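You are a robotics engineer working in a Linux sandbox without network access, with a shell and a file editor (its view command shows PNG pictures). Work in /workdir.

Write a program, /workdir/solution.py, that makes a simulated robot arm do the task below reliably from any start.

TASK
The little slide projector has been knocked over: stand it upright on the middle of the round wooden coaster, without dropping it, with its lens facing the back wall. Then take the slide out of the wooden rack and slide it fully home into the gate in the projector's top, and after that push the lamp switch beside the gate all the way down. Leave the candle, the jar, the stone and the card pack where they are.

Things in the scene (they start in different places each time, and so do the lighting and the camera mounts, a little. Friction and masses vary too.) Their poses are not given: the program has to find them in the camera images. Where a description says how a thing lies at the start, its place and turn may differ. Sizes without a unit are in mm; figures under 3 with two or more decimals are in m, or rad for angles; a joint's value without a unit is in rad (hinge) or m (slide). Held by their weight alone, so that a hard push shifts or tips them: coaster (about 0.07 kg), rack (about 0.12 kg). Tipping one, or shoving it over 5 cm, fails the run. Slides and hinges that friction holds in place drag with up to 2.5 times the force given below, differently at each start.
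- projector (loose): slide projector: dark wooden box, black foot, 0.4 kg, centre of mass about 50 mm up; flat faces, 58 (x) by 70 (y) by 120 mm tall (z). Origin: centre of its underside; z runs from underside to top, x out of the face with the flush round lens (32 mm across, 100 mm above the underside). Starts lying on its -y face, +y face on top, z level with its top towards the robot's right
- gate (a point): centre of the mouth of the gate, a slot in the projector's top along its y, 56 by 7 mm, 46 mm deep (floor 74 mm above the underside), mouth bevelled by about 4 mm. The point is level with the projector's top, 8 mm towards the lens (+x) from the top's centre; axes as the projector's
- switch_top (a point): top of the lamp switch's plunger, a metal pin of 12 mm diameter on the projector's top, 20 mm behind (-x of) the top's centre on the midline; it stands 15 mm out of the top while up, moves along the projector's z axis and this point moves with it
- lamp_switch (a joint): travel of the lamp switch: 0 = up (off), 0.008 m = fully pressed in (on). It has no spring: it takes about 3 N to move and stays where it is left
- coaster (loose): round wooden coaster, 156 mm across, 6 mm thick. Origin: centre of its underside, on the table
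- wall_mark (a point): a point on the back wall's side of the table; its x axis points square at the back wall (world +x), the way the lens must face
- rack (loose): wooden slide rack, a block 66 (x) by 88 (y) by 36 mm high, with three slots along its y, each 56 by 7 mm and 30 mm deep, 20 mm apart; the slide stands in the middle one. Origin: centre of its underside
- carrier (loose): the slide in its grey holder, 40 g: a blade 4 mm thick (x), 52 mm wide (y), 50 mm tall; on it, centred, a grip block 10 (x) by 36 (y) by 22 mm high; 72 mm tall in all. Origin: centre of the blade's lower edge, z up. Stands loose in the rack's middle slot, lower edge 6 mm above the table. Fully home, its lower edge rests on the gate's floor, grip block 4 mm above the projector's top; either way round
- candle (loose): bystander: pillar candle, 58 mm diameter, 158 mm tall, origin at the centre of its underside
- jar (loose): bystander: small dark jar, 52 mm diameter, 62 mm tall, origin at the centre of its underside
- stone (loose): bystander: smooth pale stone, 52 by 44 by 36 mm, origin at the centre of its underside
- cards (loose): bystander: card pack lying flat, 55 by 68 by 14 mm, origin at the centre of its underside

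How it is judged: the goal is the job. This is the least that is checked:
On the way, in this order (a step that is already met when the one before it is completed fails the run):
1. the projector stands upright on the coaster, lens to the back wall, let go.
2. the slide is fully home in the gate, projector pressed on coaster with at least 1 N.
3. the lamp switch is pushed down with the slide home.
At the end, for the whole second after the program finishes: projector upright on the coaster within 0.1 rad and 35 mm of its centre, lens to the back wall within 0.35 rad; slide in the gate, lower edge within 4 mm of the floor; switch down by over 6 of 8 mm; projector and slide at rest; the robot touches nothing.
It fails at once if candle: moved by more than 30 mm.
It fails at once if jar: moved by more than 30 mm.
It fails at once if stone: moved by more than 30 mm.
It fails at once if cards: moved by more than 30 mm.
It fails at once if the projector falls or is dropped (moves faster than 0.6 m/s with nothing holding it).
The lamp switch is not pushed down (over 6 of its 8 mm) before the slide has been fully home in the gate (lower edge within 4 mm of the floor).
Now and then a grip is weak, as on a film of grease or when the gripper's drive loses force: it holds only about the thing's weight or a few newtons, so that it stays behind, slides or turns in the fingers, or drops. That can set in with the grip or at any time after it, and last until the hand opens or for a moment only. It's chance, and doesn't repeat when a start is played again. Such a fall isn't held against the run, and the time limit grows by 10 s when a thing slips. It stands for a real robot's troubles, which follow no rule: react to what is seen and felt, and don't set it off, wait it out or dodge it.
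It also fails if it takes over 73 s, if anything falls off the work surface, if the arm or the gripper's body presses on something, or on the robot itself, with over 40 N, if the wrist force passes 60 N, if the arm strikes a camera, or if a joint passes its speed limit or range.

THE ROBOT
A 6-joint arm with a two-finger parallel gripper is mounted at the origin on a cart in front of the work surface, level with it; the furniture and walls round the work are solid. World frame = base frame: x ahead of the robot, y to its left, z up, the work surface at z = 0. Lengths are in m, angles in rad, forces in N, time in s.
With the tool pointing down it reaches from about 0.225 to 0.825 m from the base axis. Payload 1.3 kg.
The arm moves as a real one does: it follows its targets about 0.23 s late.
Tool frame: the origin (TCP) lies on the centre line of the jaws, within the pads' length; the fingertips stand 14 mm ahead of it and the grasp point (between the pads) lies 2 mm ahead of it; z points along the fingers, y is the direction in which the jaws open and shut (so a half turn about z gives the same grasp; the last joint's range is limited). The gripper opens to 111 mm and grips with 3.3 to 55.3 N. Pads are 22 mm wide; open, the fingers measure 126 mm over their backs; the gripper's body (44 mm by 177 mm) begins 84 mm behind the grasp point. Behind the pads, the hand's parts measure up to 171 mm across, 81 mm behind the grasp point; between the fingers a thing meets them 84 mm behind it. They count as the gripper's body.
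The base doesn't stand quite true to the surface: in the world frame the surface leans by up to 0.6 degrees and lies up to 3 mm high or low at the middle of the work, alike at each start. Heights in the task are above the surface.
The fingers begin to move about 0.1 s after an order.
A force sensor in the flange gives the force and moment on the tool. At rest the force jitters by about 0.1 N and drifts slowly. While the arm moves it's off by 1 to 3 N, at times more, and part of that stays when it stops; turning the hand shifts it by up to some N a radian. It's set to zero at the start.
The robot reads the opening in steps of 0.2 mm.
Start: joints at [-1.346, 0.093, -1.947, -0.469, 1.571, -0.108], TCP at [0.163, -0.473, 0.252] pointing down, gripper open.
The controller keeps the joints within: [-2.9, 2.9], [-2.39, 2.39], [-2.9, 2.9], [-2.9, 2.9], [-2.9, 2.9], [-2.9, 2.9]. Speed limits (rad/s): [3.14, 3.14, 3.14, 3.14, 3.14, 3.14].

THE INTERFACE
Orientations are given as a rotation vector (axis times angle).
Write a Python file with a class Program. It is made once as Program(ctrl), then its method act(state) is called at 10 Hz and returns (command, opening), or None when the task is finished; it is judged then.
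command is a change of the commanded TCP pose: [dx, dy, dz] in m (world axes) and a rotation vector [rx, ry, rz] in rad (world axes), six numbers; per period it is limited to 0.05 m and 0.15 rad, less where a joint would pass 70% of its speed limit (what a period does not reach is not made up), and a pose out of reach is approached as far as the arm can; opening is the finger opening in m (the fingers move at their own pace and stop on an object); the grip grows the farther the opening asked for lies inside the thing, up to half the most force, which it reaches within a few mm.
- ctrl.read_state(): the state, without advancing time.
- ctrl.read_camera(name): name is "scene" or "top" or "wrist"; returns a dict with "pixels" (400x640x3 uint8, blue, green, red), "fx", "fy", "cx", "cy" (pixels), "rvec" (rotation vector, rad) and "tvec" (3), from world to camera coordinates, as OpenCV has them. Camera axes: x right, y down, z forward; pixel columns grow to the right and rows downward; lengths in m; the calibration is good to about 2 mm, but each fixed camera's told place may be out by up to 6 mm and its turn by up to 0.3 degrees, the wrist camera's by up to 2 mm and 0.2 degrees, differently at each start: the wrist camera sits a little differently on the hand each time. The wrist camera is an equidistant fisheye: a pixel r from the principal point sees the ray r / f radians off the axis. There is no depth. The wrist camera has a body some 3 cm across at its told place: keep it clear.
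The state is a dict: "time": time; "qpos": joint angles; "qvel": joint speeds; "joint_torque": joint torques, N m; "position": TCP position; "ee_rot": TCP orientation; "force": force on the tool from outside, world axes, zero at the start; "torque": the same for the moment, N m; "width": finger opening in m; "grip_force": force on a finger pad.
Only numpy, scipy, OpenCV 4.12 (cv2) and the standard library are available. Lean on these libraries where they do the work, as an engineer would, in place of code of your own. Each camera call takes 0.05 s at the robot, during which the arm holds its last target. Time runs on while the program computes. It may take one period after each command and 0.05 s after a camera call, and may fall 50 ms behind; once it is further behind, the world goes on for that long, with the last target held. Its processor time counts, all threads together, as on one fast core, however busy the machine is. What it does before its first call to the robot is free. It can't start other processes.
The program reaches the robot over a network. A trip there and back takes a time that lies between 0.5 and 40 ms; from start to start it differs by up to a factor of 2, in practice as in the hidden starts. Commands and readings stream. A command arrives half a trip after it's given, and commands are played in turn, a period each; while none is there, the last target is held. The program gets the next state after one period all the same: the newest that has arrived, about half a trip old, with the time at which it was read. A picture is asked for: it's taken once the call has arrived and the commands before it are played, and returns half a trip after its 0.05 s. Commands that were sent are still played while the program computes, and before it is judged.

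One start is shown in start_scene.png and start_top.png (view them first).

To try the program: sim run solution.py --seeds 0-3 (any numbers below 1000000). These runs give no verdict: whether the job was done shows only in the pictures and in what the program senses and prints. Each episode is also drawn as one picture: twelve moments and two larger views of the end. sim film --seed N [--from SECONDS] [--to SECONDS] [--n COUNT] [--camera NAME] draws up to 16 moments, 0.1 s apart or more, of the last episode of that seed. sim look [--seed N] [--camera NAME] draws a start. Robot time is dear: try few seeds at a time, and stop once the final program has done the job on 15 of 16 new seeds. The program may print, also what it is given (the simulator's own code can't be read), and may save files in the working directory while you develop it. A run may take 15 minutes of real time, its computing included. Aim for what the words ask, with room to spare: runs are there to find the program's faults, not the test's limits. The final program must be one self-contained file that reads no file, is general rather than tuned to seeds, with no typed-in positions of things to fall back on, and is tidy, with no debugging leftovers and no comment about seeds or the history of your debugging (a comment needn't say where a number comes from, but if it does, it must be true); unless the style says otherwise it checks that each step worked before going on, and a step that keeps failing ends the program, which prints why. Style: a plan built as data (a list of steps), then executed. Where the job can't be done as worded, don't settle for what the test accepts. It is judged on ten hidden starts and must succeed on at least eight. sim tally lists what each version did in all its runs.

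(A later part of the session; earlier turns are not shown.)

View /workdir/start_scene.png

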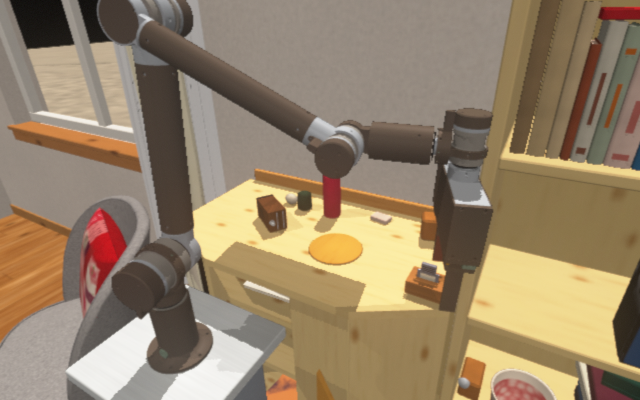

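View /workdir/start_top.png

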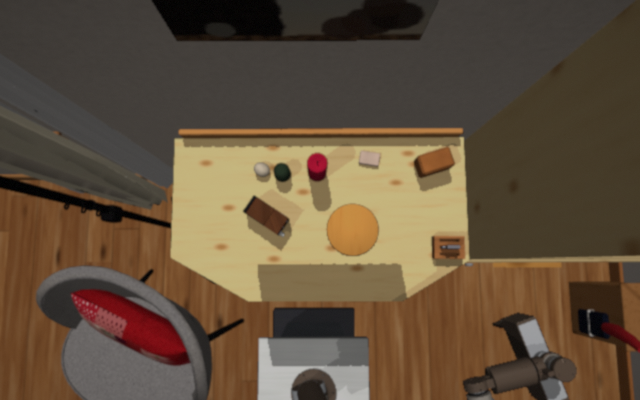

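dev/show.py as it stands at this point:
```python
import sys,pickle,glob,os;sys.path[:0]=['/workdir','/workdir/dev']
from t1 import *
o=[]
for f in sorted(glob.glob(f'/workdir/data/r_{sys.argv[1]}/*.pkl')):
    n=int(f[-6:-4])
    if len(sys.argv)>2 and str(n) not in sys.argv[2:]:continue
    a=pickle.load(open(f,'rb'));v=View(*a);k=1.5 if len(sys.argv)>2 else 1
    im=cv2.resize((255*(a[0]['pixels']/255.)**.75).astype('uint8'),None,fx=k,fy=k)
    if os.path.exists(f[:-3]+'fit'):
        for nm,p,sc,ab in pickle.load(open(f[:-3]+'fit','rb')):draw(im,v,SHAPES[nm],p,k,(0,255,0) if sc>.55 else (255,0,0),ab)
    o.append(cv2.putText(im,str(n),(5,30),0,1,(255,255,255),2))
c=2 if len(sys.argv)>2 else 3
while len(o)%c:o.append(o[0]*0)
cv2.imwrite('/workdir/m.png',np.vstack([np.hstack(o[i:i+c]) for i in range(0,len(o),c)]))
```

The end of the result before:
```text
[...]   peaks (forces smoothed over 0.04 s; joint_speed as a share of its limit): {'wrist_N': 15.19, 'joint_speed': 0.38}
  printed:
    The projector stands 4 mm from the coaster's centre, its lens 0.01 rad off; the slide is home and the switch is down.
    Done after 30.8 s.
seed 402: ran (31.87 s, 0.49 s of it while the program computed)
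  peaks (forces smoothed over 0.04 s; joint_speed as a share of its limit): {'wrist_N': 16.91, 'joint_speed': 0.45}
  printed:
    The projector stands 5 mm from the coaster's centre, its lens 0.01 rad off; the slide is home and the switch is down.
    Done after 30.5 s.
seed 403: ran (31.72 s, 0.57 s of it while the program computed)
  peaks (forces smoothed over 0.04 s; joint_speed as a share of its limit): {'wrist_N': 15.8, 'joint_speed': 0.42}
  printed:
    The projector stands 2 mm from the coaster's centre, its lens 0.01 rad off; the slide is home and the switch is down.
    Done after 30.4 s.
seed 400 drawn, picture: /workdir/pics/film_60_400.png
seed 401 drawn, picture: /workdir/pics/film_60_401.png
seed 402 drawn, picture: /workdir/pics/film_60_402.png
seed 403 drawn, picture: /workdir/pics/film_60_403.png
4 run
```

```bash
cd /workdir && cat > dev/ends.py <<'E'
import sys,cv2,glob,numpy as np
o=[]
for s in sys.argv[1:]:
    f=max(glob.glob(f'/workdir/pics/film_*_{s}.png'),key=lambda f:int(f.split('_')[1]));im=cv2.imread(f)
    a=np.hstack([cv2.resize(im[0:225,0:300],(600,450)),cv2.resize(im[450:675,900:],(600,450)),im[675:,:600]])
    o.append(cv2.putText(a,s,(5,60),0,1,(255,255,255),2))
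cv2.imwrite('/workdir/m.png',np.vstack(o))
E
python3 dev/ends.py 400 401 402 403
```

View /workdir/m.png

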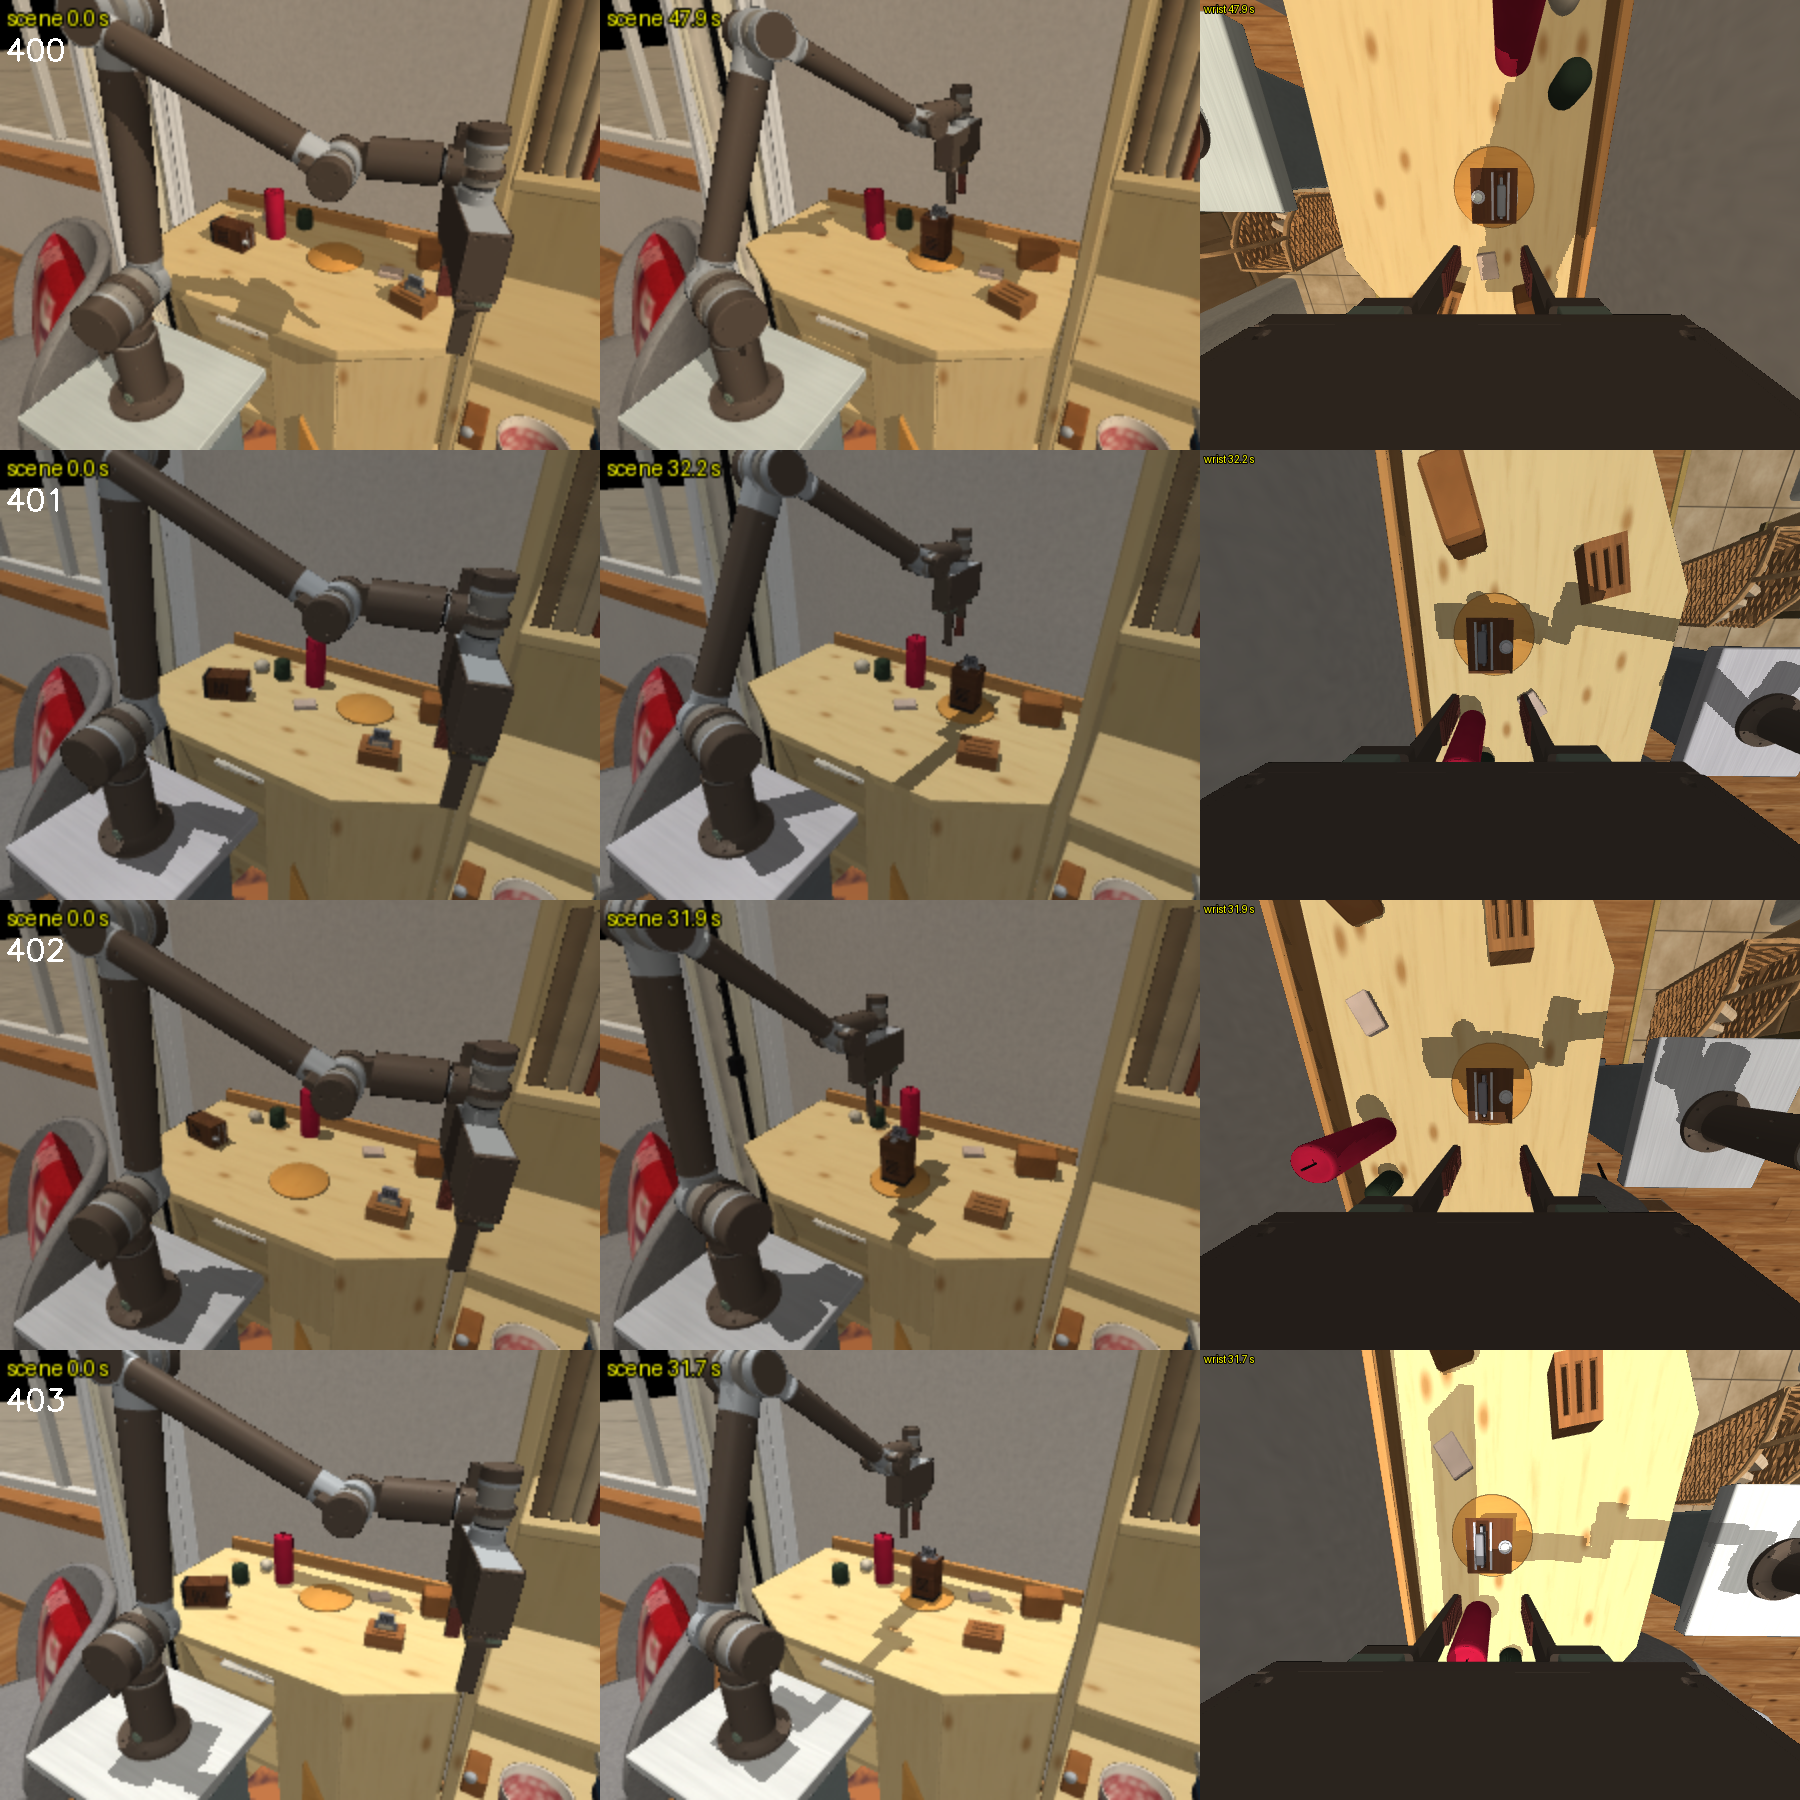

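```bash
cd /workdir && sim run solution.py --seeds 404-407 && python3 dev/ends.py 404 405 406 407
```

View /workdir/m.png

```text
seed 404: ran (31.12 s, 0.46 s of it while the program computed)
  peaks (forces smoothed over 0.04 s; joint_speed as a share of its limit): {'wrist_N': 16.56, 'joint_speed': 0.44}
  printed:
    The projector stands 6 mm from the coaster's centre, its lens 0.00 rad off; the slide is home and the switch is down.
    Done after 29.7 s.
seed 405: ran (36.98 s, 0.41 s of it while the program computed)
  peaks (forces smoothed over 0.04 s; joint_speed as a share of its limit): {'wrist_N': 16.05, 'joint_speed': 0.49}
  printed:
    The projector stands 4 mm from the coaster's centre, its lens 0.00 rad off; the slide is home and the switch is down.
    Done after 35.6 s.
seed 406: ran (31.7 s, 0.41 s of it while the program computed)
  peaks (forces smoothed over 0.04 s; joint_speed as a share of its limit): {'wrist_N': 14.61, 'joint_speed': 0.43}
  printed:
    The projector stands 6 mm from the coaster's centre, its lens 0.02 rad off; the slide is home and the switch is down.
    Done after 30.3 s.
seed 407: ran (31.43 s, 0.58 s of it while the program computed)
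  peaks (forces smoothed over 0.04 s; joint_speed as a share of its limit): {'wrist_N': 17.01, 'joint_speed': 0.45}
  printed:
    The projector stands 3 mm from the coaster's centre, its lens 0.03 rad off; the slide is home and the switch is down.
    Done after 30.1 s.
seed 404 drawn, picture: /workdir/pics/film_64_404.png
seed 405 drawn, picture: /workdir/pics/film_64_405.png
seed 406 drawn, picture: /workdir/pics/film_64_406.png
seed 407 drawn, picture: /workdir/pics/film_64_407.png
4 run
```

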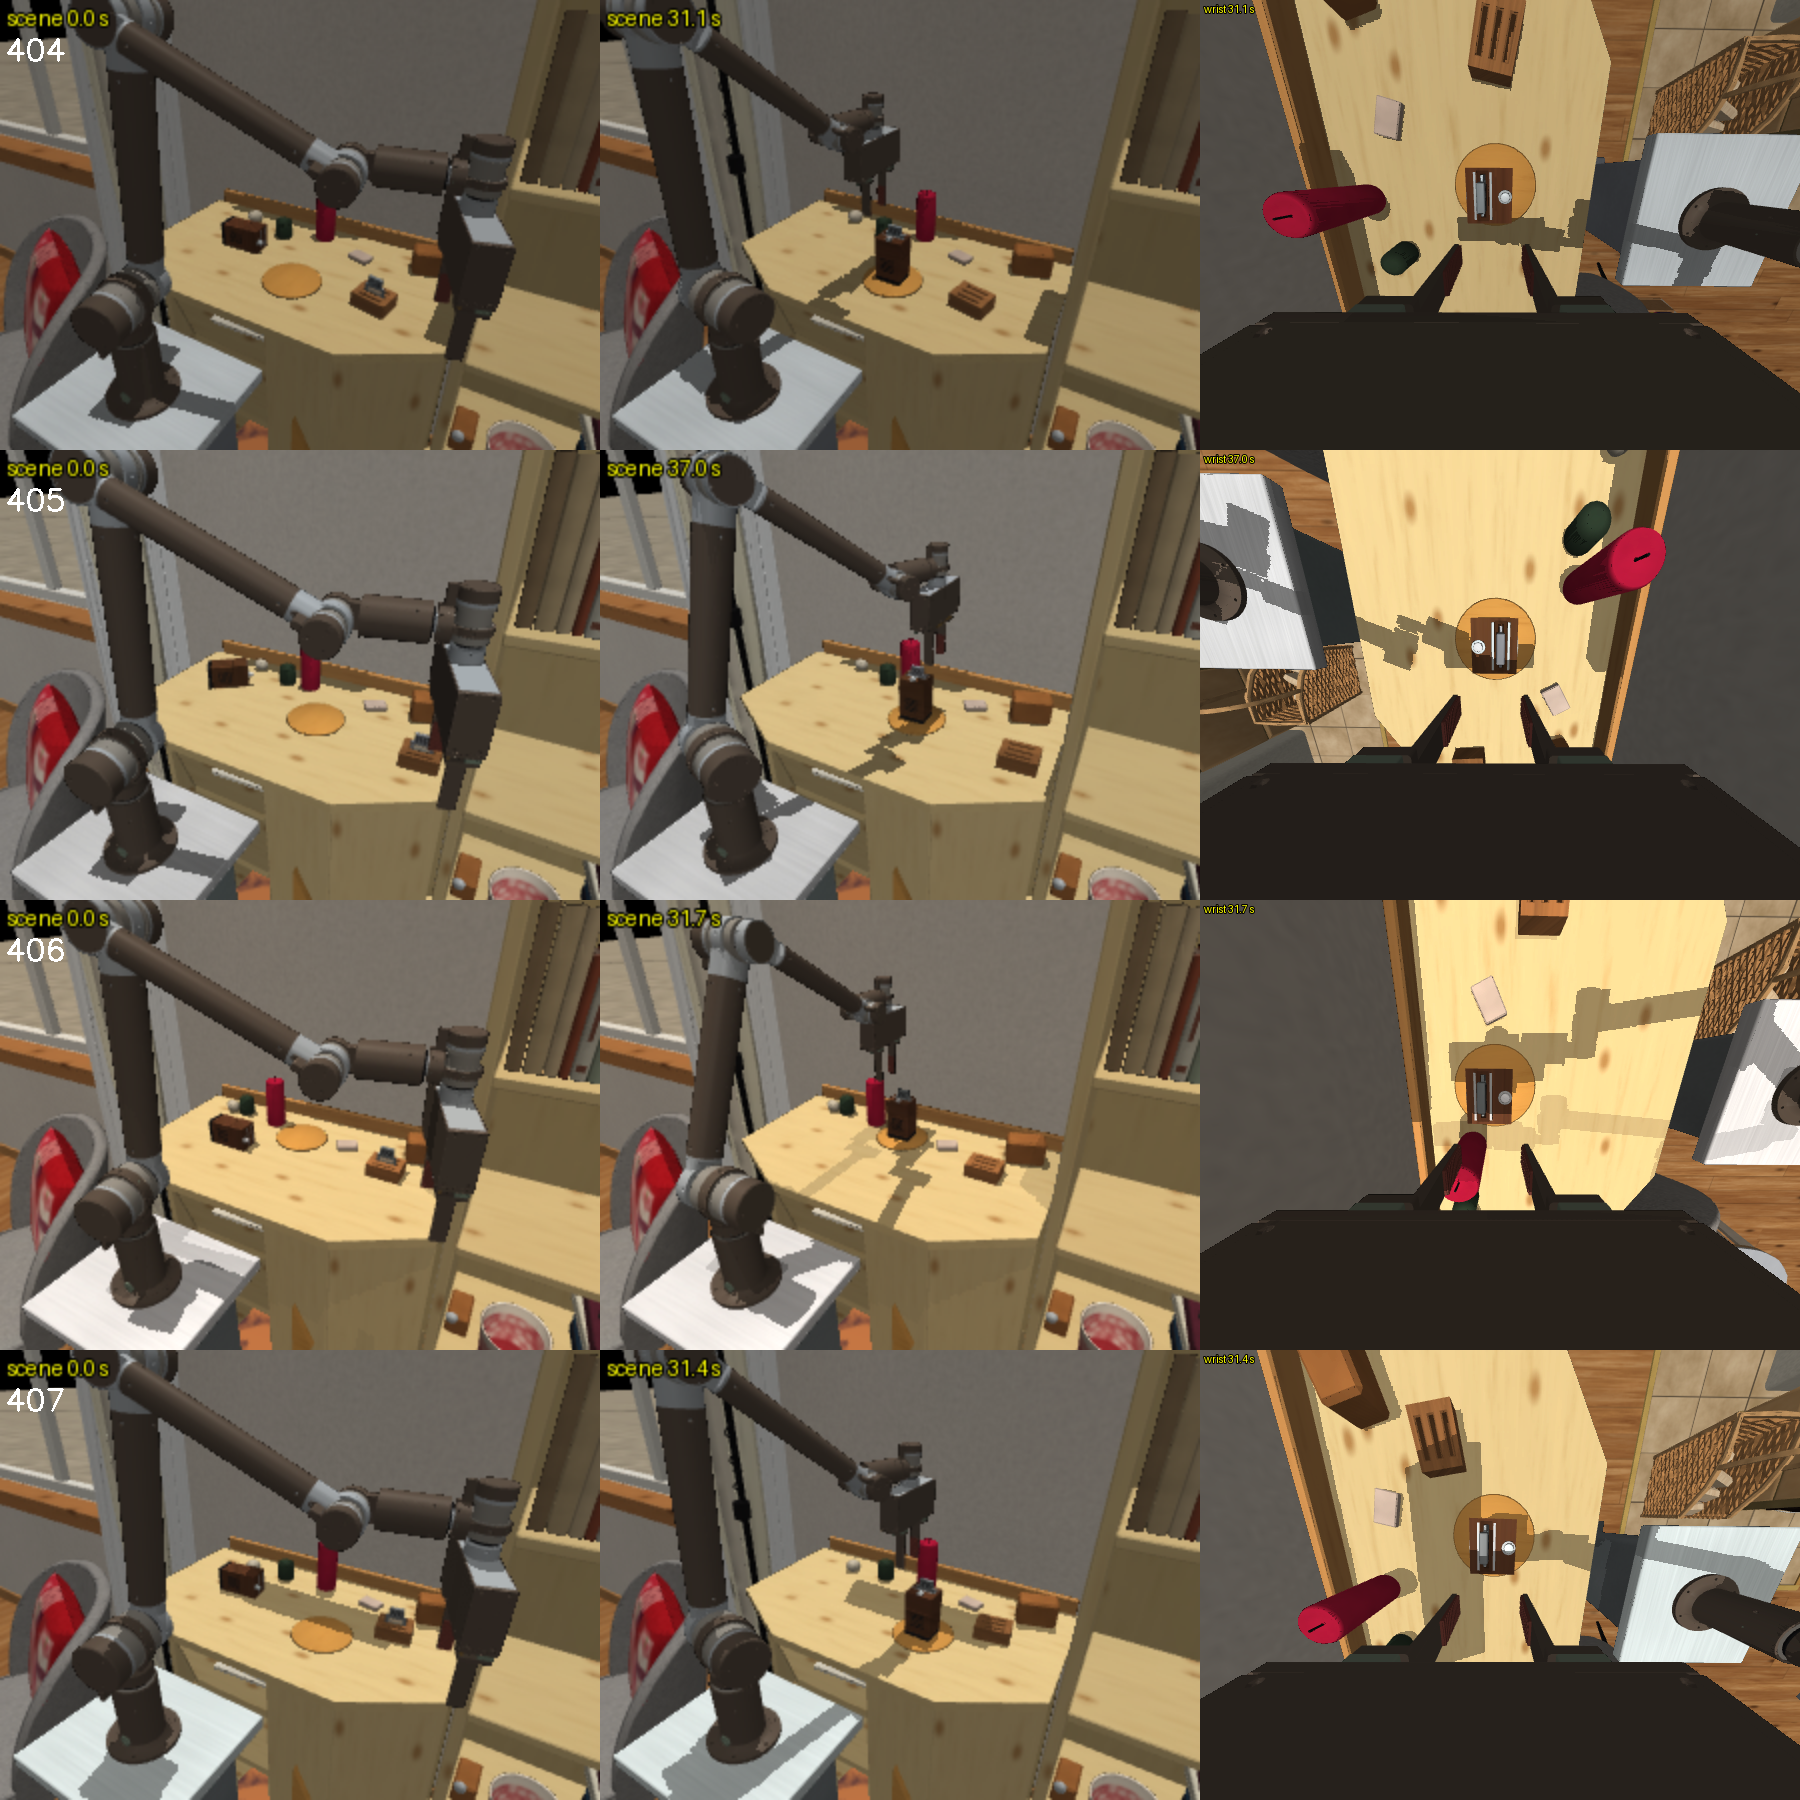

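```bash
cd /workdir && sim run solution.py --seeds 408-411 && python3 dev/ends.py 408 409 410 411
```

View /workdir/m.png

```text
seed 408: ran (32.32 s, 0.53 s of it while the program computed)
  peaks (forces smoothed over 0.04 s; joint_speed as a share of its limit): {'wrist_N': 16.41, 'joint_speed': 0.4}
  printed:
    The projector stands 4 mm from the coaster's centre, its lens 0.01 rad off; the slide is home and the switch is down.
    Done after 30.9 s.
seed 409: ran (34.62 s, 0.64 s of it while the program computed)
  peaks (forces smoothed over 0.04 s; joint_speed as a share of its limit): {'wrist_N': 16.06, 'joint_speed': 0.49}
  printed:
    The projector stands 5 mm from the coaster's centre, its lens 0.00 rad off; the slide is home and the switch is down.
    Done after 33.2 s.
seed 410: ran (35.42 s, 0.62 s of it while the program computed)
  peaks (forces smoothed over 0.04 s; joint_speed as a share of its limit): {'wrist_N': 15.44, 'joint_speed': 0.45}
  printed:
    The projector stands 5 mm from the coaster's centre, its lens 0.00 rad off; the slide is home and the switch is down.
    Done after 34.0 s.
seed 411: ran (33.68 s, 0.49 s of it while the program computed)
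  peaks (forces smoothed over 0.04 s; joint_speed as a share of its limit): {'wrist_N': 15.08, 'joint_speed': 0.48}
  printed:
    The projector stands 2 mm from the coaster's centre, its lens 0.00 rad off; the slide is home and the switch is down.
    Done after 32.3 s.
seed 408 drawn, picture: /workdir/pics/film_68_408.png
seed 409 drawn, picture: /workdir/pics/film_68_409.png
seed 410 drawn, picture: /workdir/pics/film_68_410.png
seed 411 drawn, picture: /workdir/pics/film_68_411.png
4 run
```

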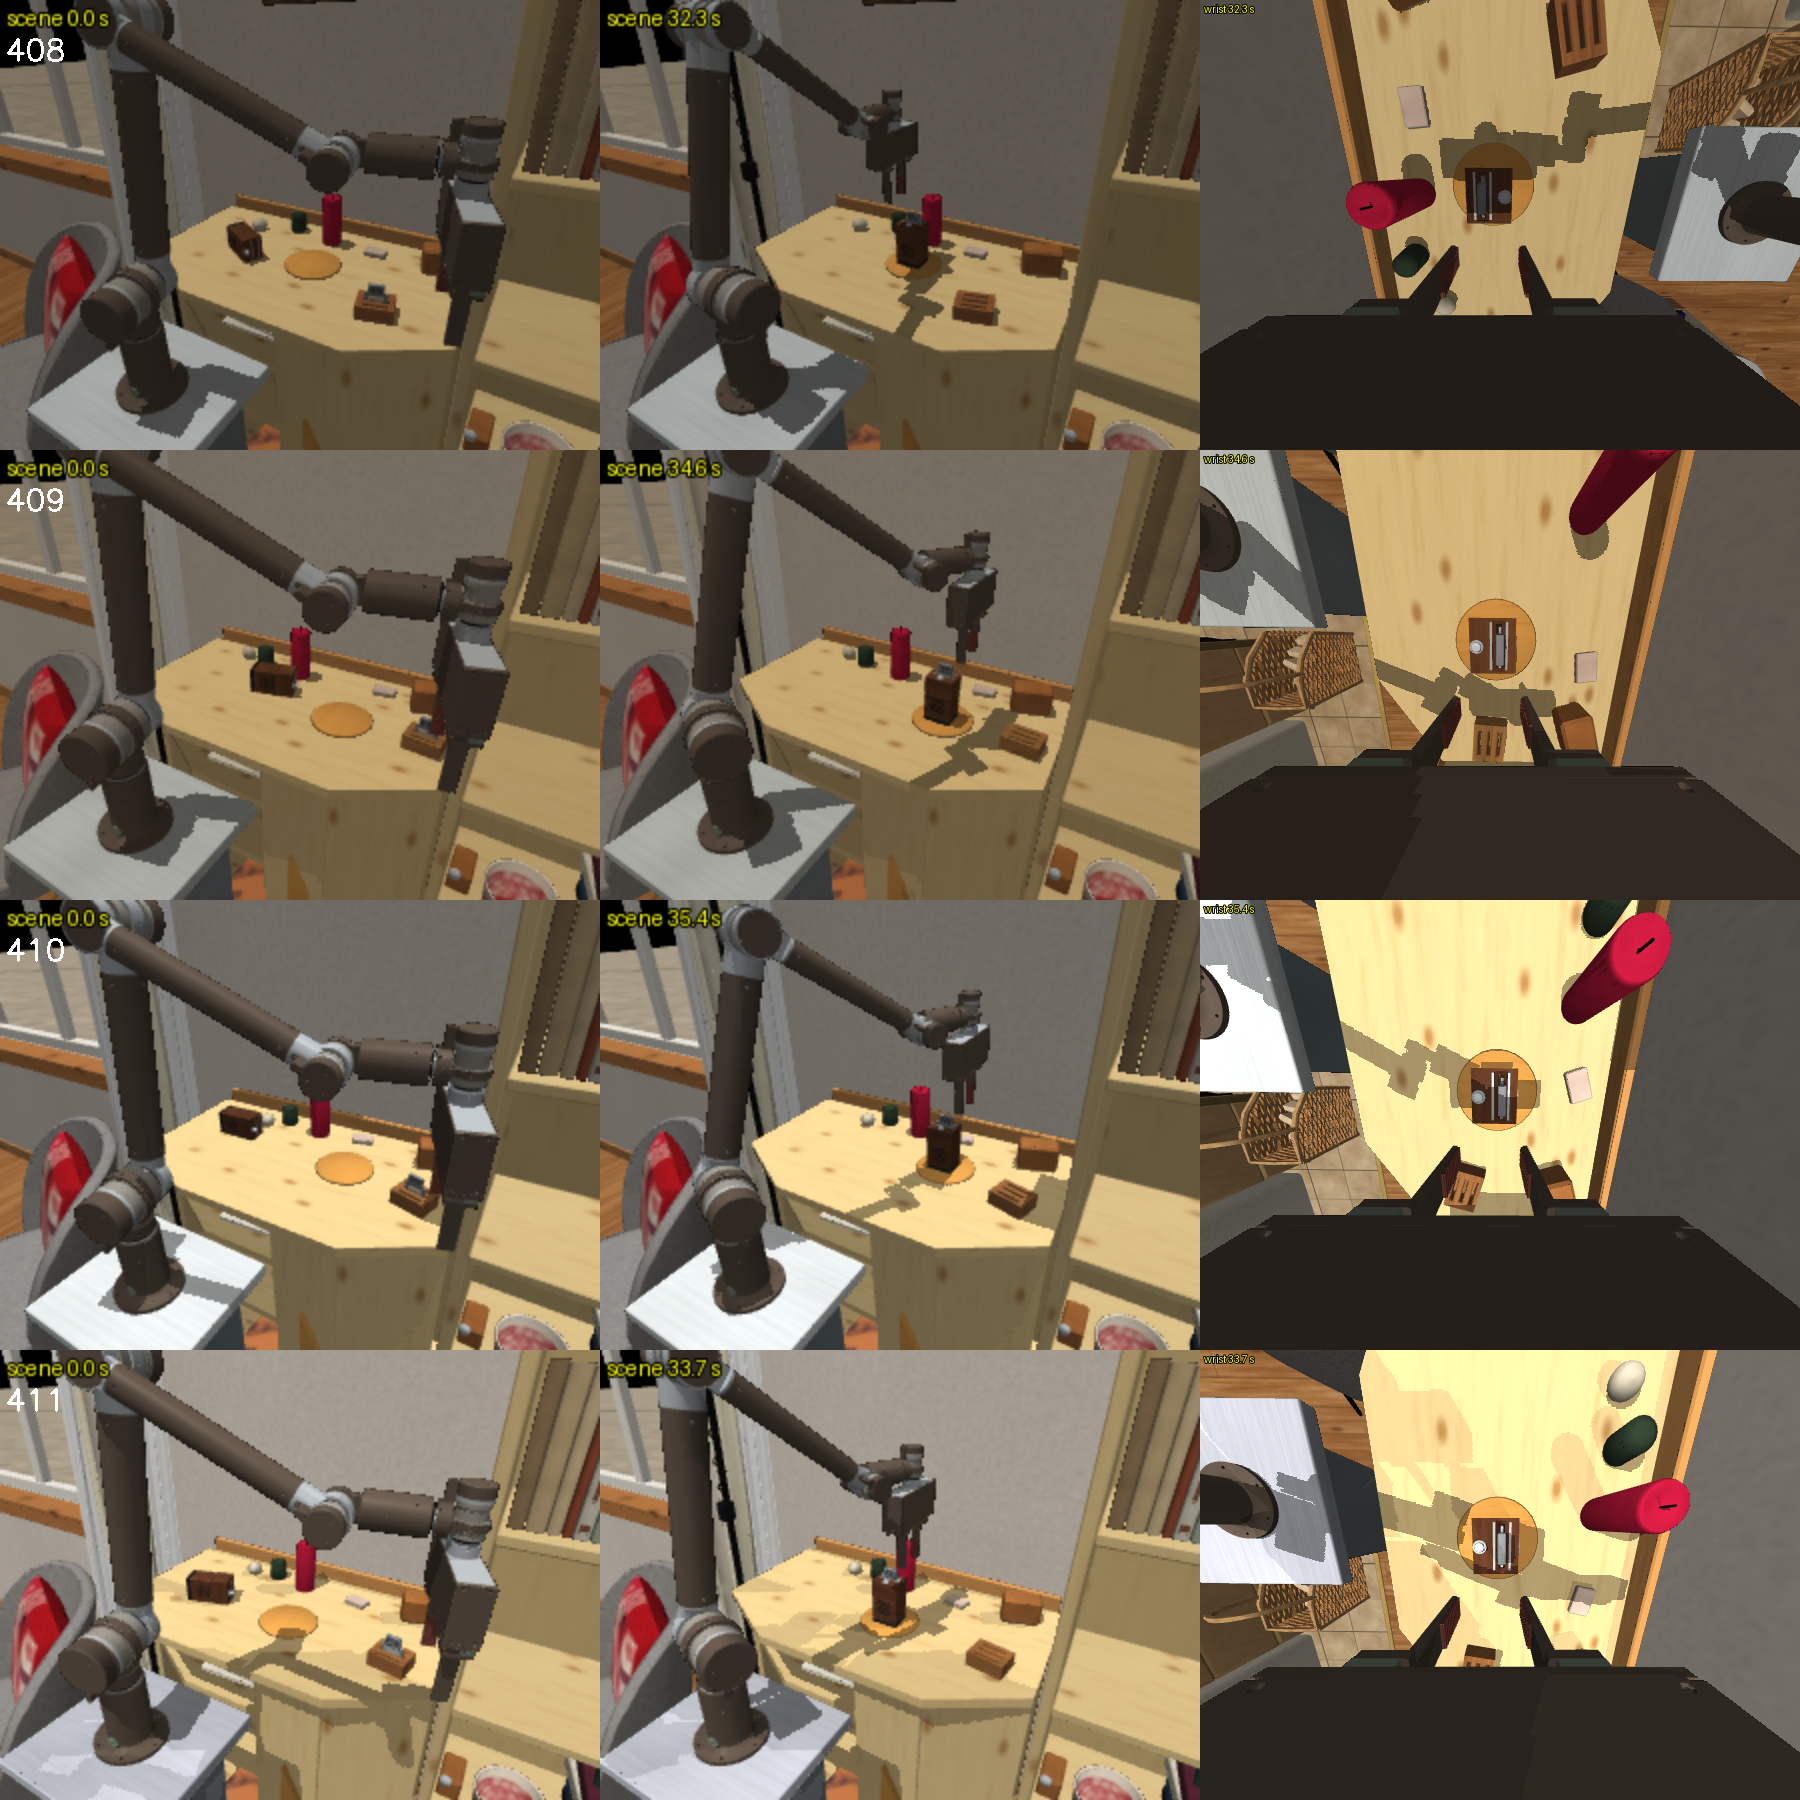

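```bash
cd /workdir && sim run solution.py --seeds 412-415 && python3 dev/ends.py 412 413 414 415
```

View /workdir/m.png

```text
seed 412: ran (31.89 s, 0.5 s of it while the program computed)
  peaks (forces smoothed over 0.04 s; joint_speed as a share of its limit): {'wrist_N': 14.6, 'joint_speed': 0.41}
  printed:
    The projector stands 6 mm from the coaster's centre, its lens 0.01 rad off; the slide is home and the switch is down.
    Done after 30.5 s.
seed 413: ran (32.01 s, 0.43 s of it while the program computed)
  peaks (forces smoothed over 0.04 s; joint_speed as a share of its limit): {'wrist_N': 16.4, 'joint_speed': 0.42}
  printed:
    The projector stands 3 mm from the coaster's centre, its lens 0.02 rad off; the slide is home and the switch is down.
    Done after 30.6 s.
seed 414: ran (40.53 s, 0.57 s of it while the program computed)
  peaks (forces smoothed over 0.04 s; joint_speed as a share of its limit): {'wrist_N': 14.94, 'joint_speed': 0.52}
  printed:
    14.2 s, check the projector: the projector does not yet stand on the coaster's middle, facing the wall
    The projector stands 6 mm from the coaster's centre, its lens 0.04 rad off; the slide is home and the switch is down.
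    Done after 39.1 s.
seed 415: ran (31.17 s, 0.38 s of it while the program computed)
  peaks (forces smoothed over 0.04 s; joint_speed as a share of its limit): {'wrist_N': 13.78, 'joint_speed': 0.45}
  printed:
    The projector stands 8 mm from the coaster's centre, its lens 0.01 rad off; the slide is home and the switch is down.
    Done after 29.8 s.
seed 412 drawn, picture: /workdir/pics/film_72_412.png
seed 413 drawn, picture: /workdir/pics/film_72_413.png
seed 414 drawn, picture: /workdir/pics/film_72_414.png
seed 415 drawn, picture: /workdir/pics/film_72_415.png
4 run
```

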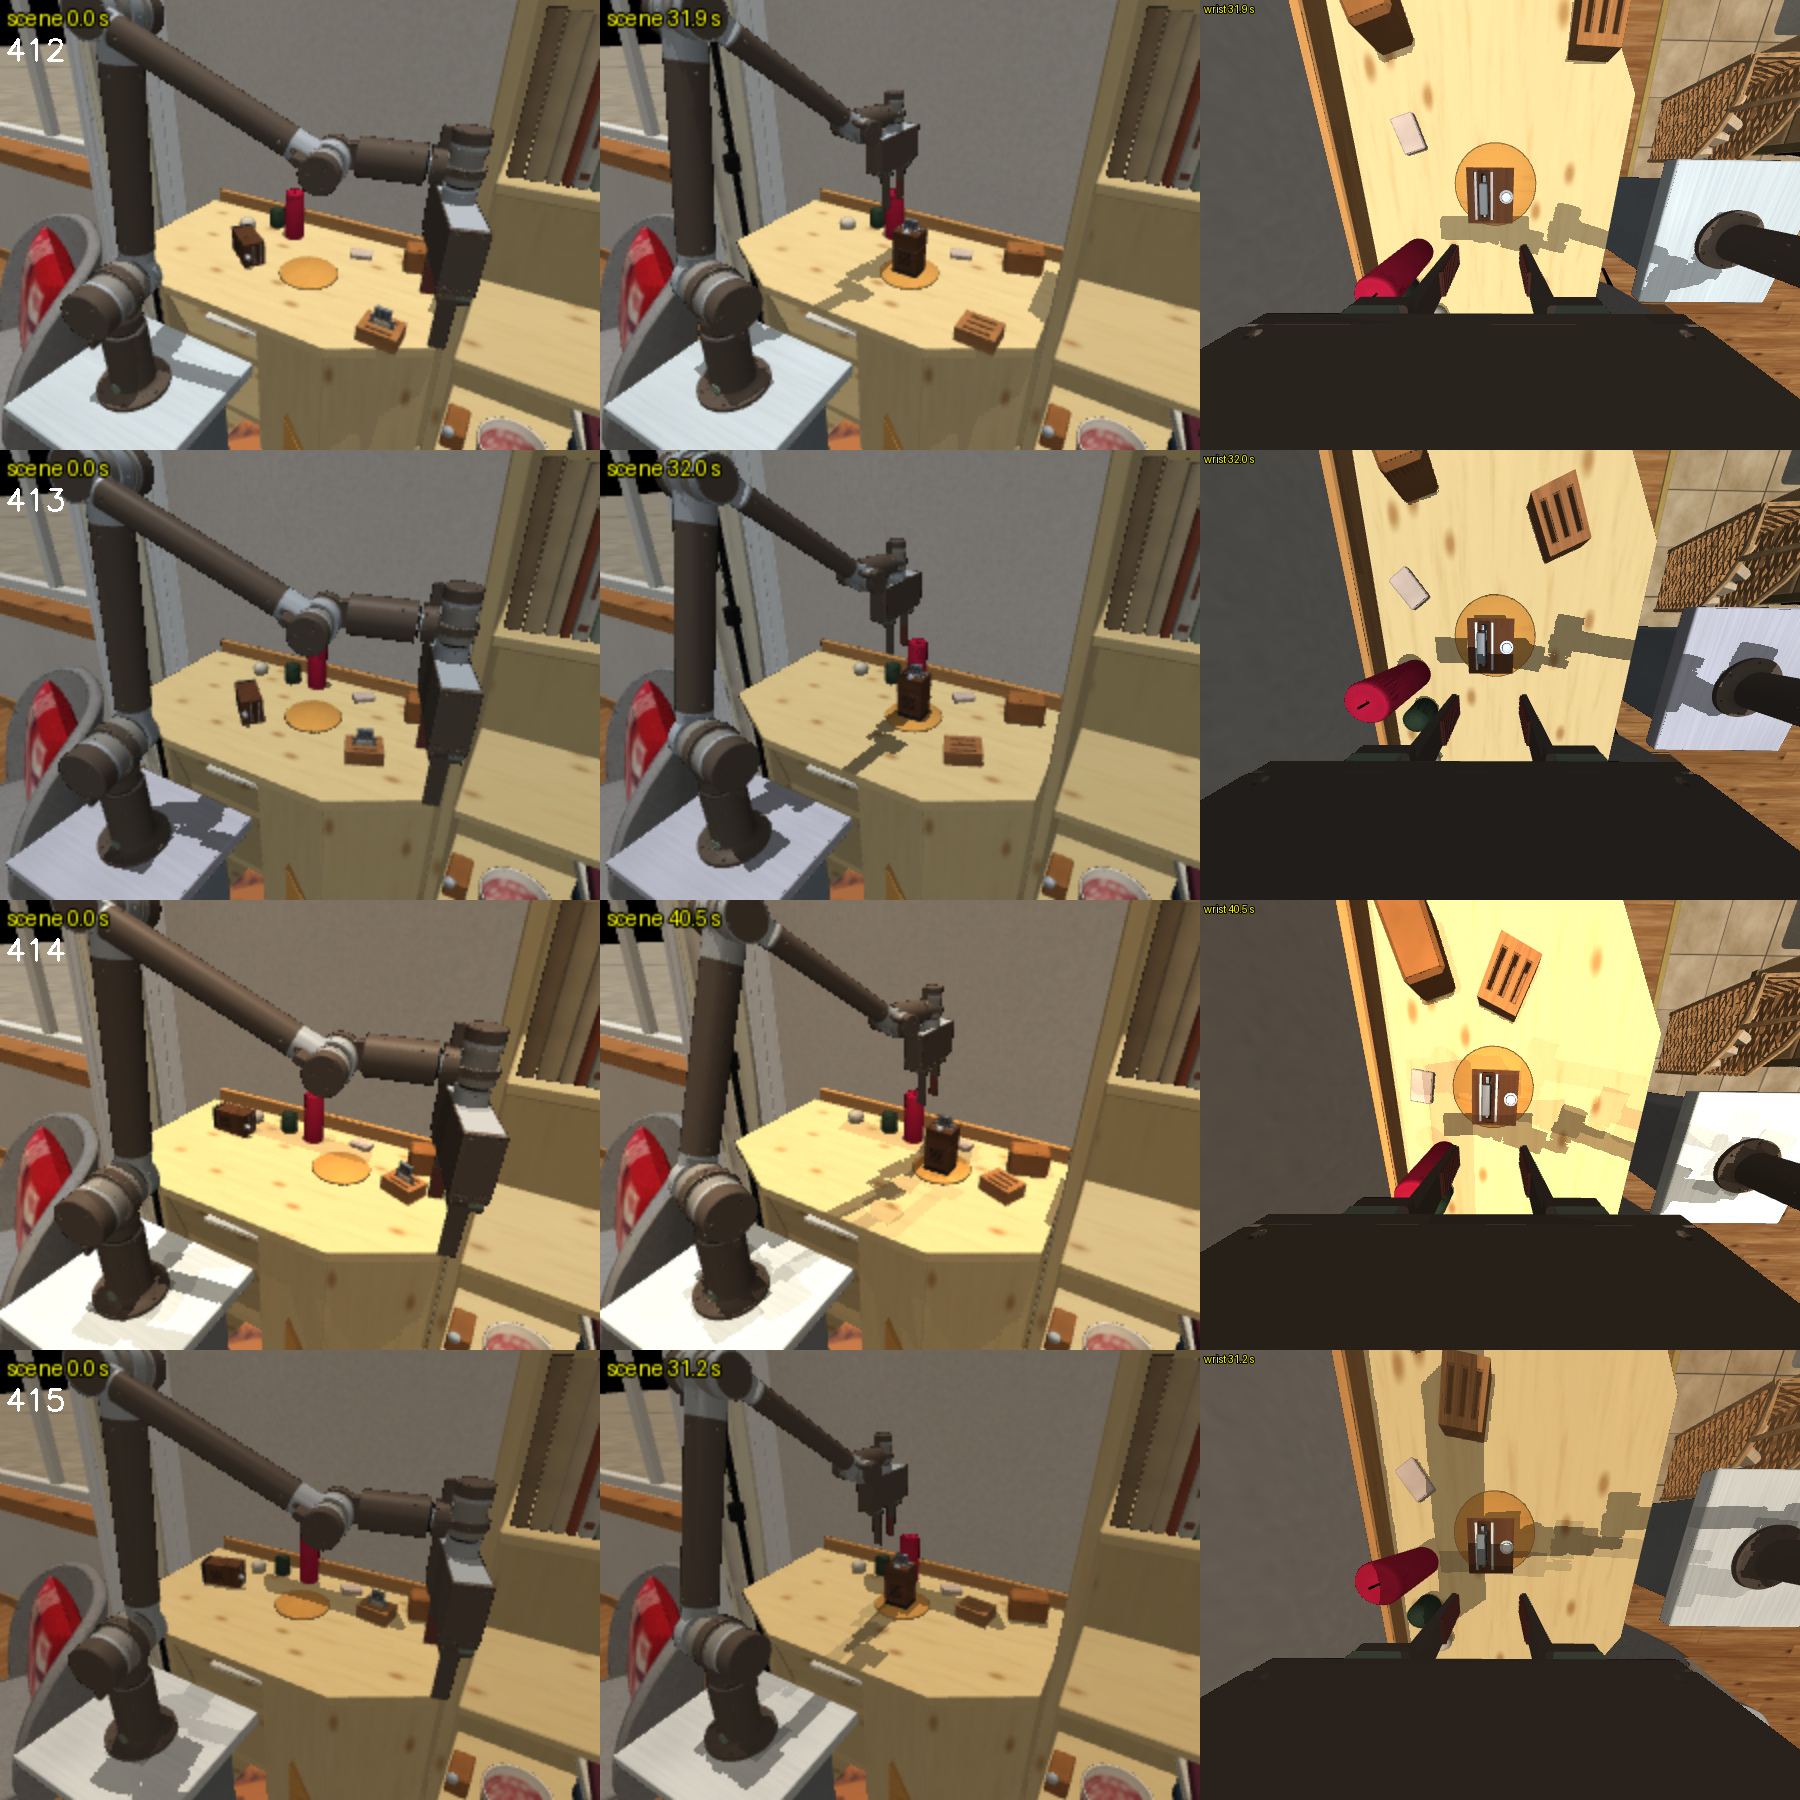

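```bash
cd /workdir && sim tally; sim film --seed 400 --from 6 --to 24 --n 12; sim film --seed 414 --from 6 --to 22 --n 12
```

```text
versions 1-8: 31 runs
version 9, dev/dbgi.py: 1 runs, on seeds 6; peak wrist force 4 N, highest fall 84 mm
version 10, dev/dbgi.py: 1 runs, on seeds 7; peak wrist force 13 N, highest fall 0 mm
version 11, dev/dbgi.py: 1 runs, on seeds 8; peak wrist force 16 N, highest fall 7 mm
version 12, dev/dbgi.py: 1 runs, on seeds 8; peak wrist force 6 N, highest fall 27 mm
version 13, solution.py: 4 runs, on seeds 100-103; peak wrist force 17 N, highest fall 0 mm
version 14, solution.py: 4 runs, on seeds 200-203; peak wrist force 16 N, highest fall 0 mm
version 15, dev/dbg.py: 1 runs, on seeds 201; peak wrist force 14 N, highest fall 0 mm
version 16, solution.py: 6 runs, on seeds 300-305; peak wrist force 17 N, highest fall 52 mm
version 17, dev/dbg.py: 2 runs, on seeds 301-302; peak wrist force 35 N, highest fall 69 mm
version 18, dev/dbg.py: 2 runs, on seeds 301-302; peak wrist force 16 N, highest fall 0 mm
version 19, dev/dbg.py: 2 runs, on seeds 11,301; peak wrist force 16 N, highest fall 0 mm
version 20, solution.py as it stands: 16 runs, on seeds 400-415; peak wrist force 17 N, highest fall 0 mm
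picture: /workdir/pics/part_9_400.png
picture: /workdir/pics/part_10_414.png
```

View /workdir/pics/part_9_400.png

View /workdir/pics/part_10_414.png

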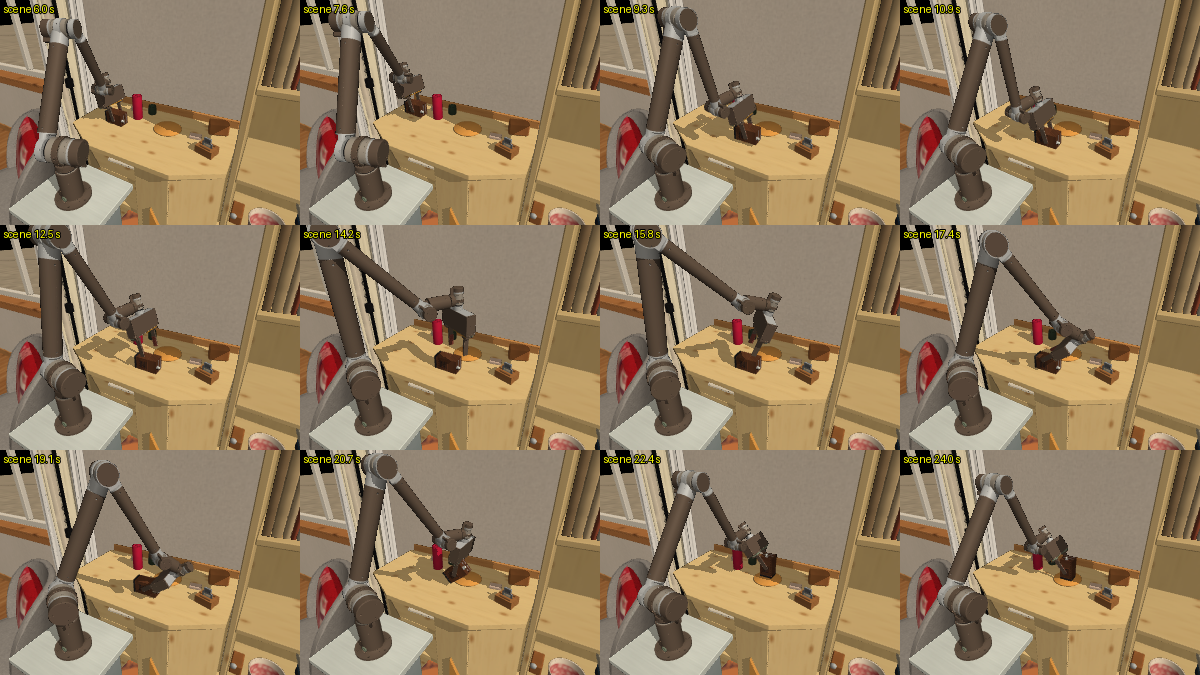

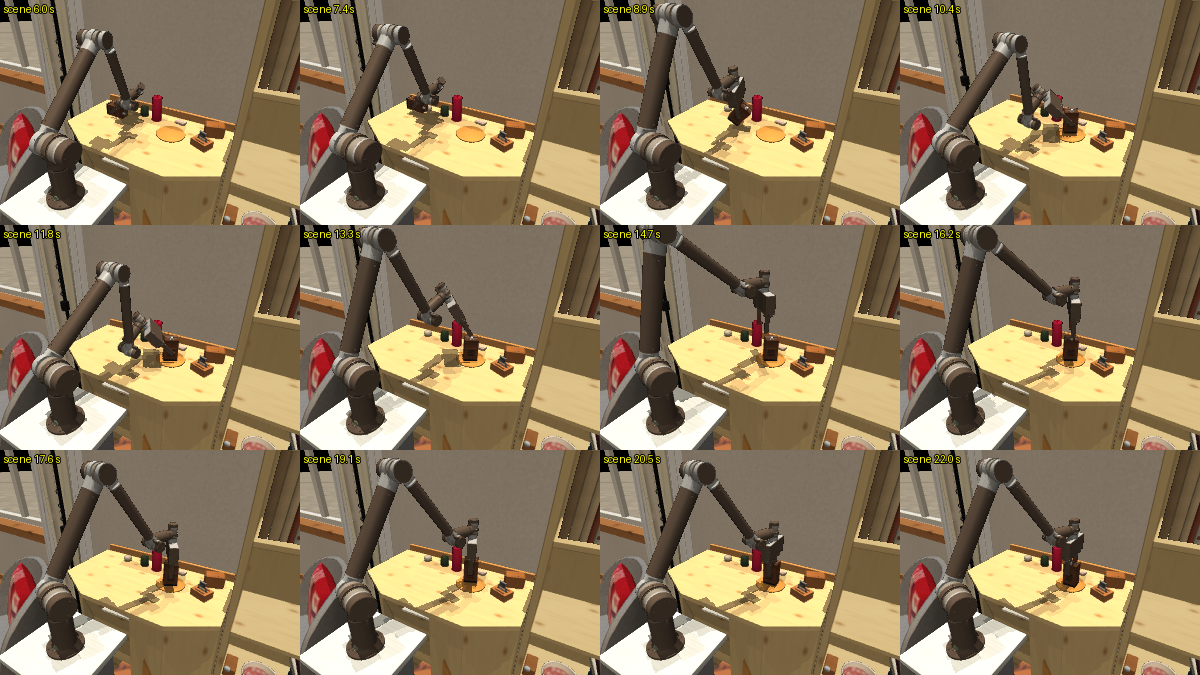

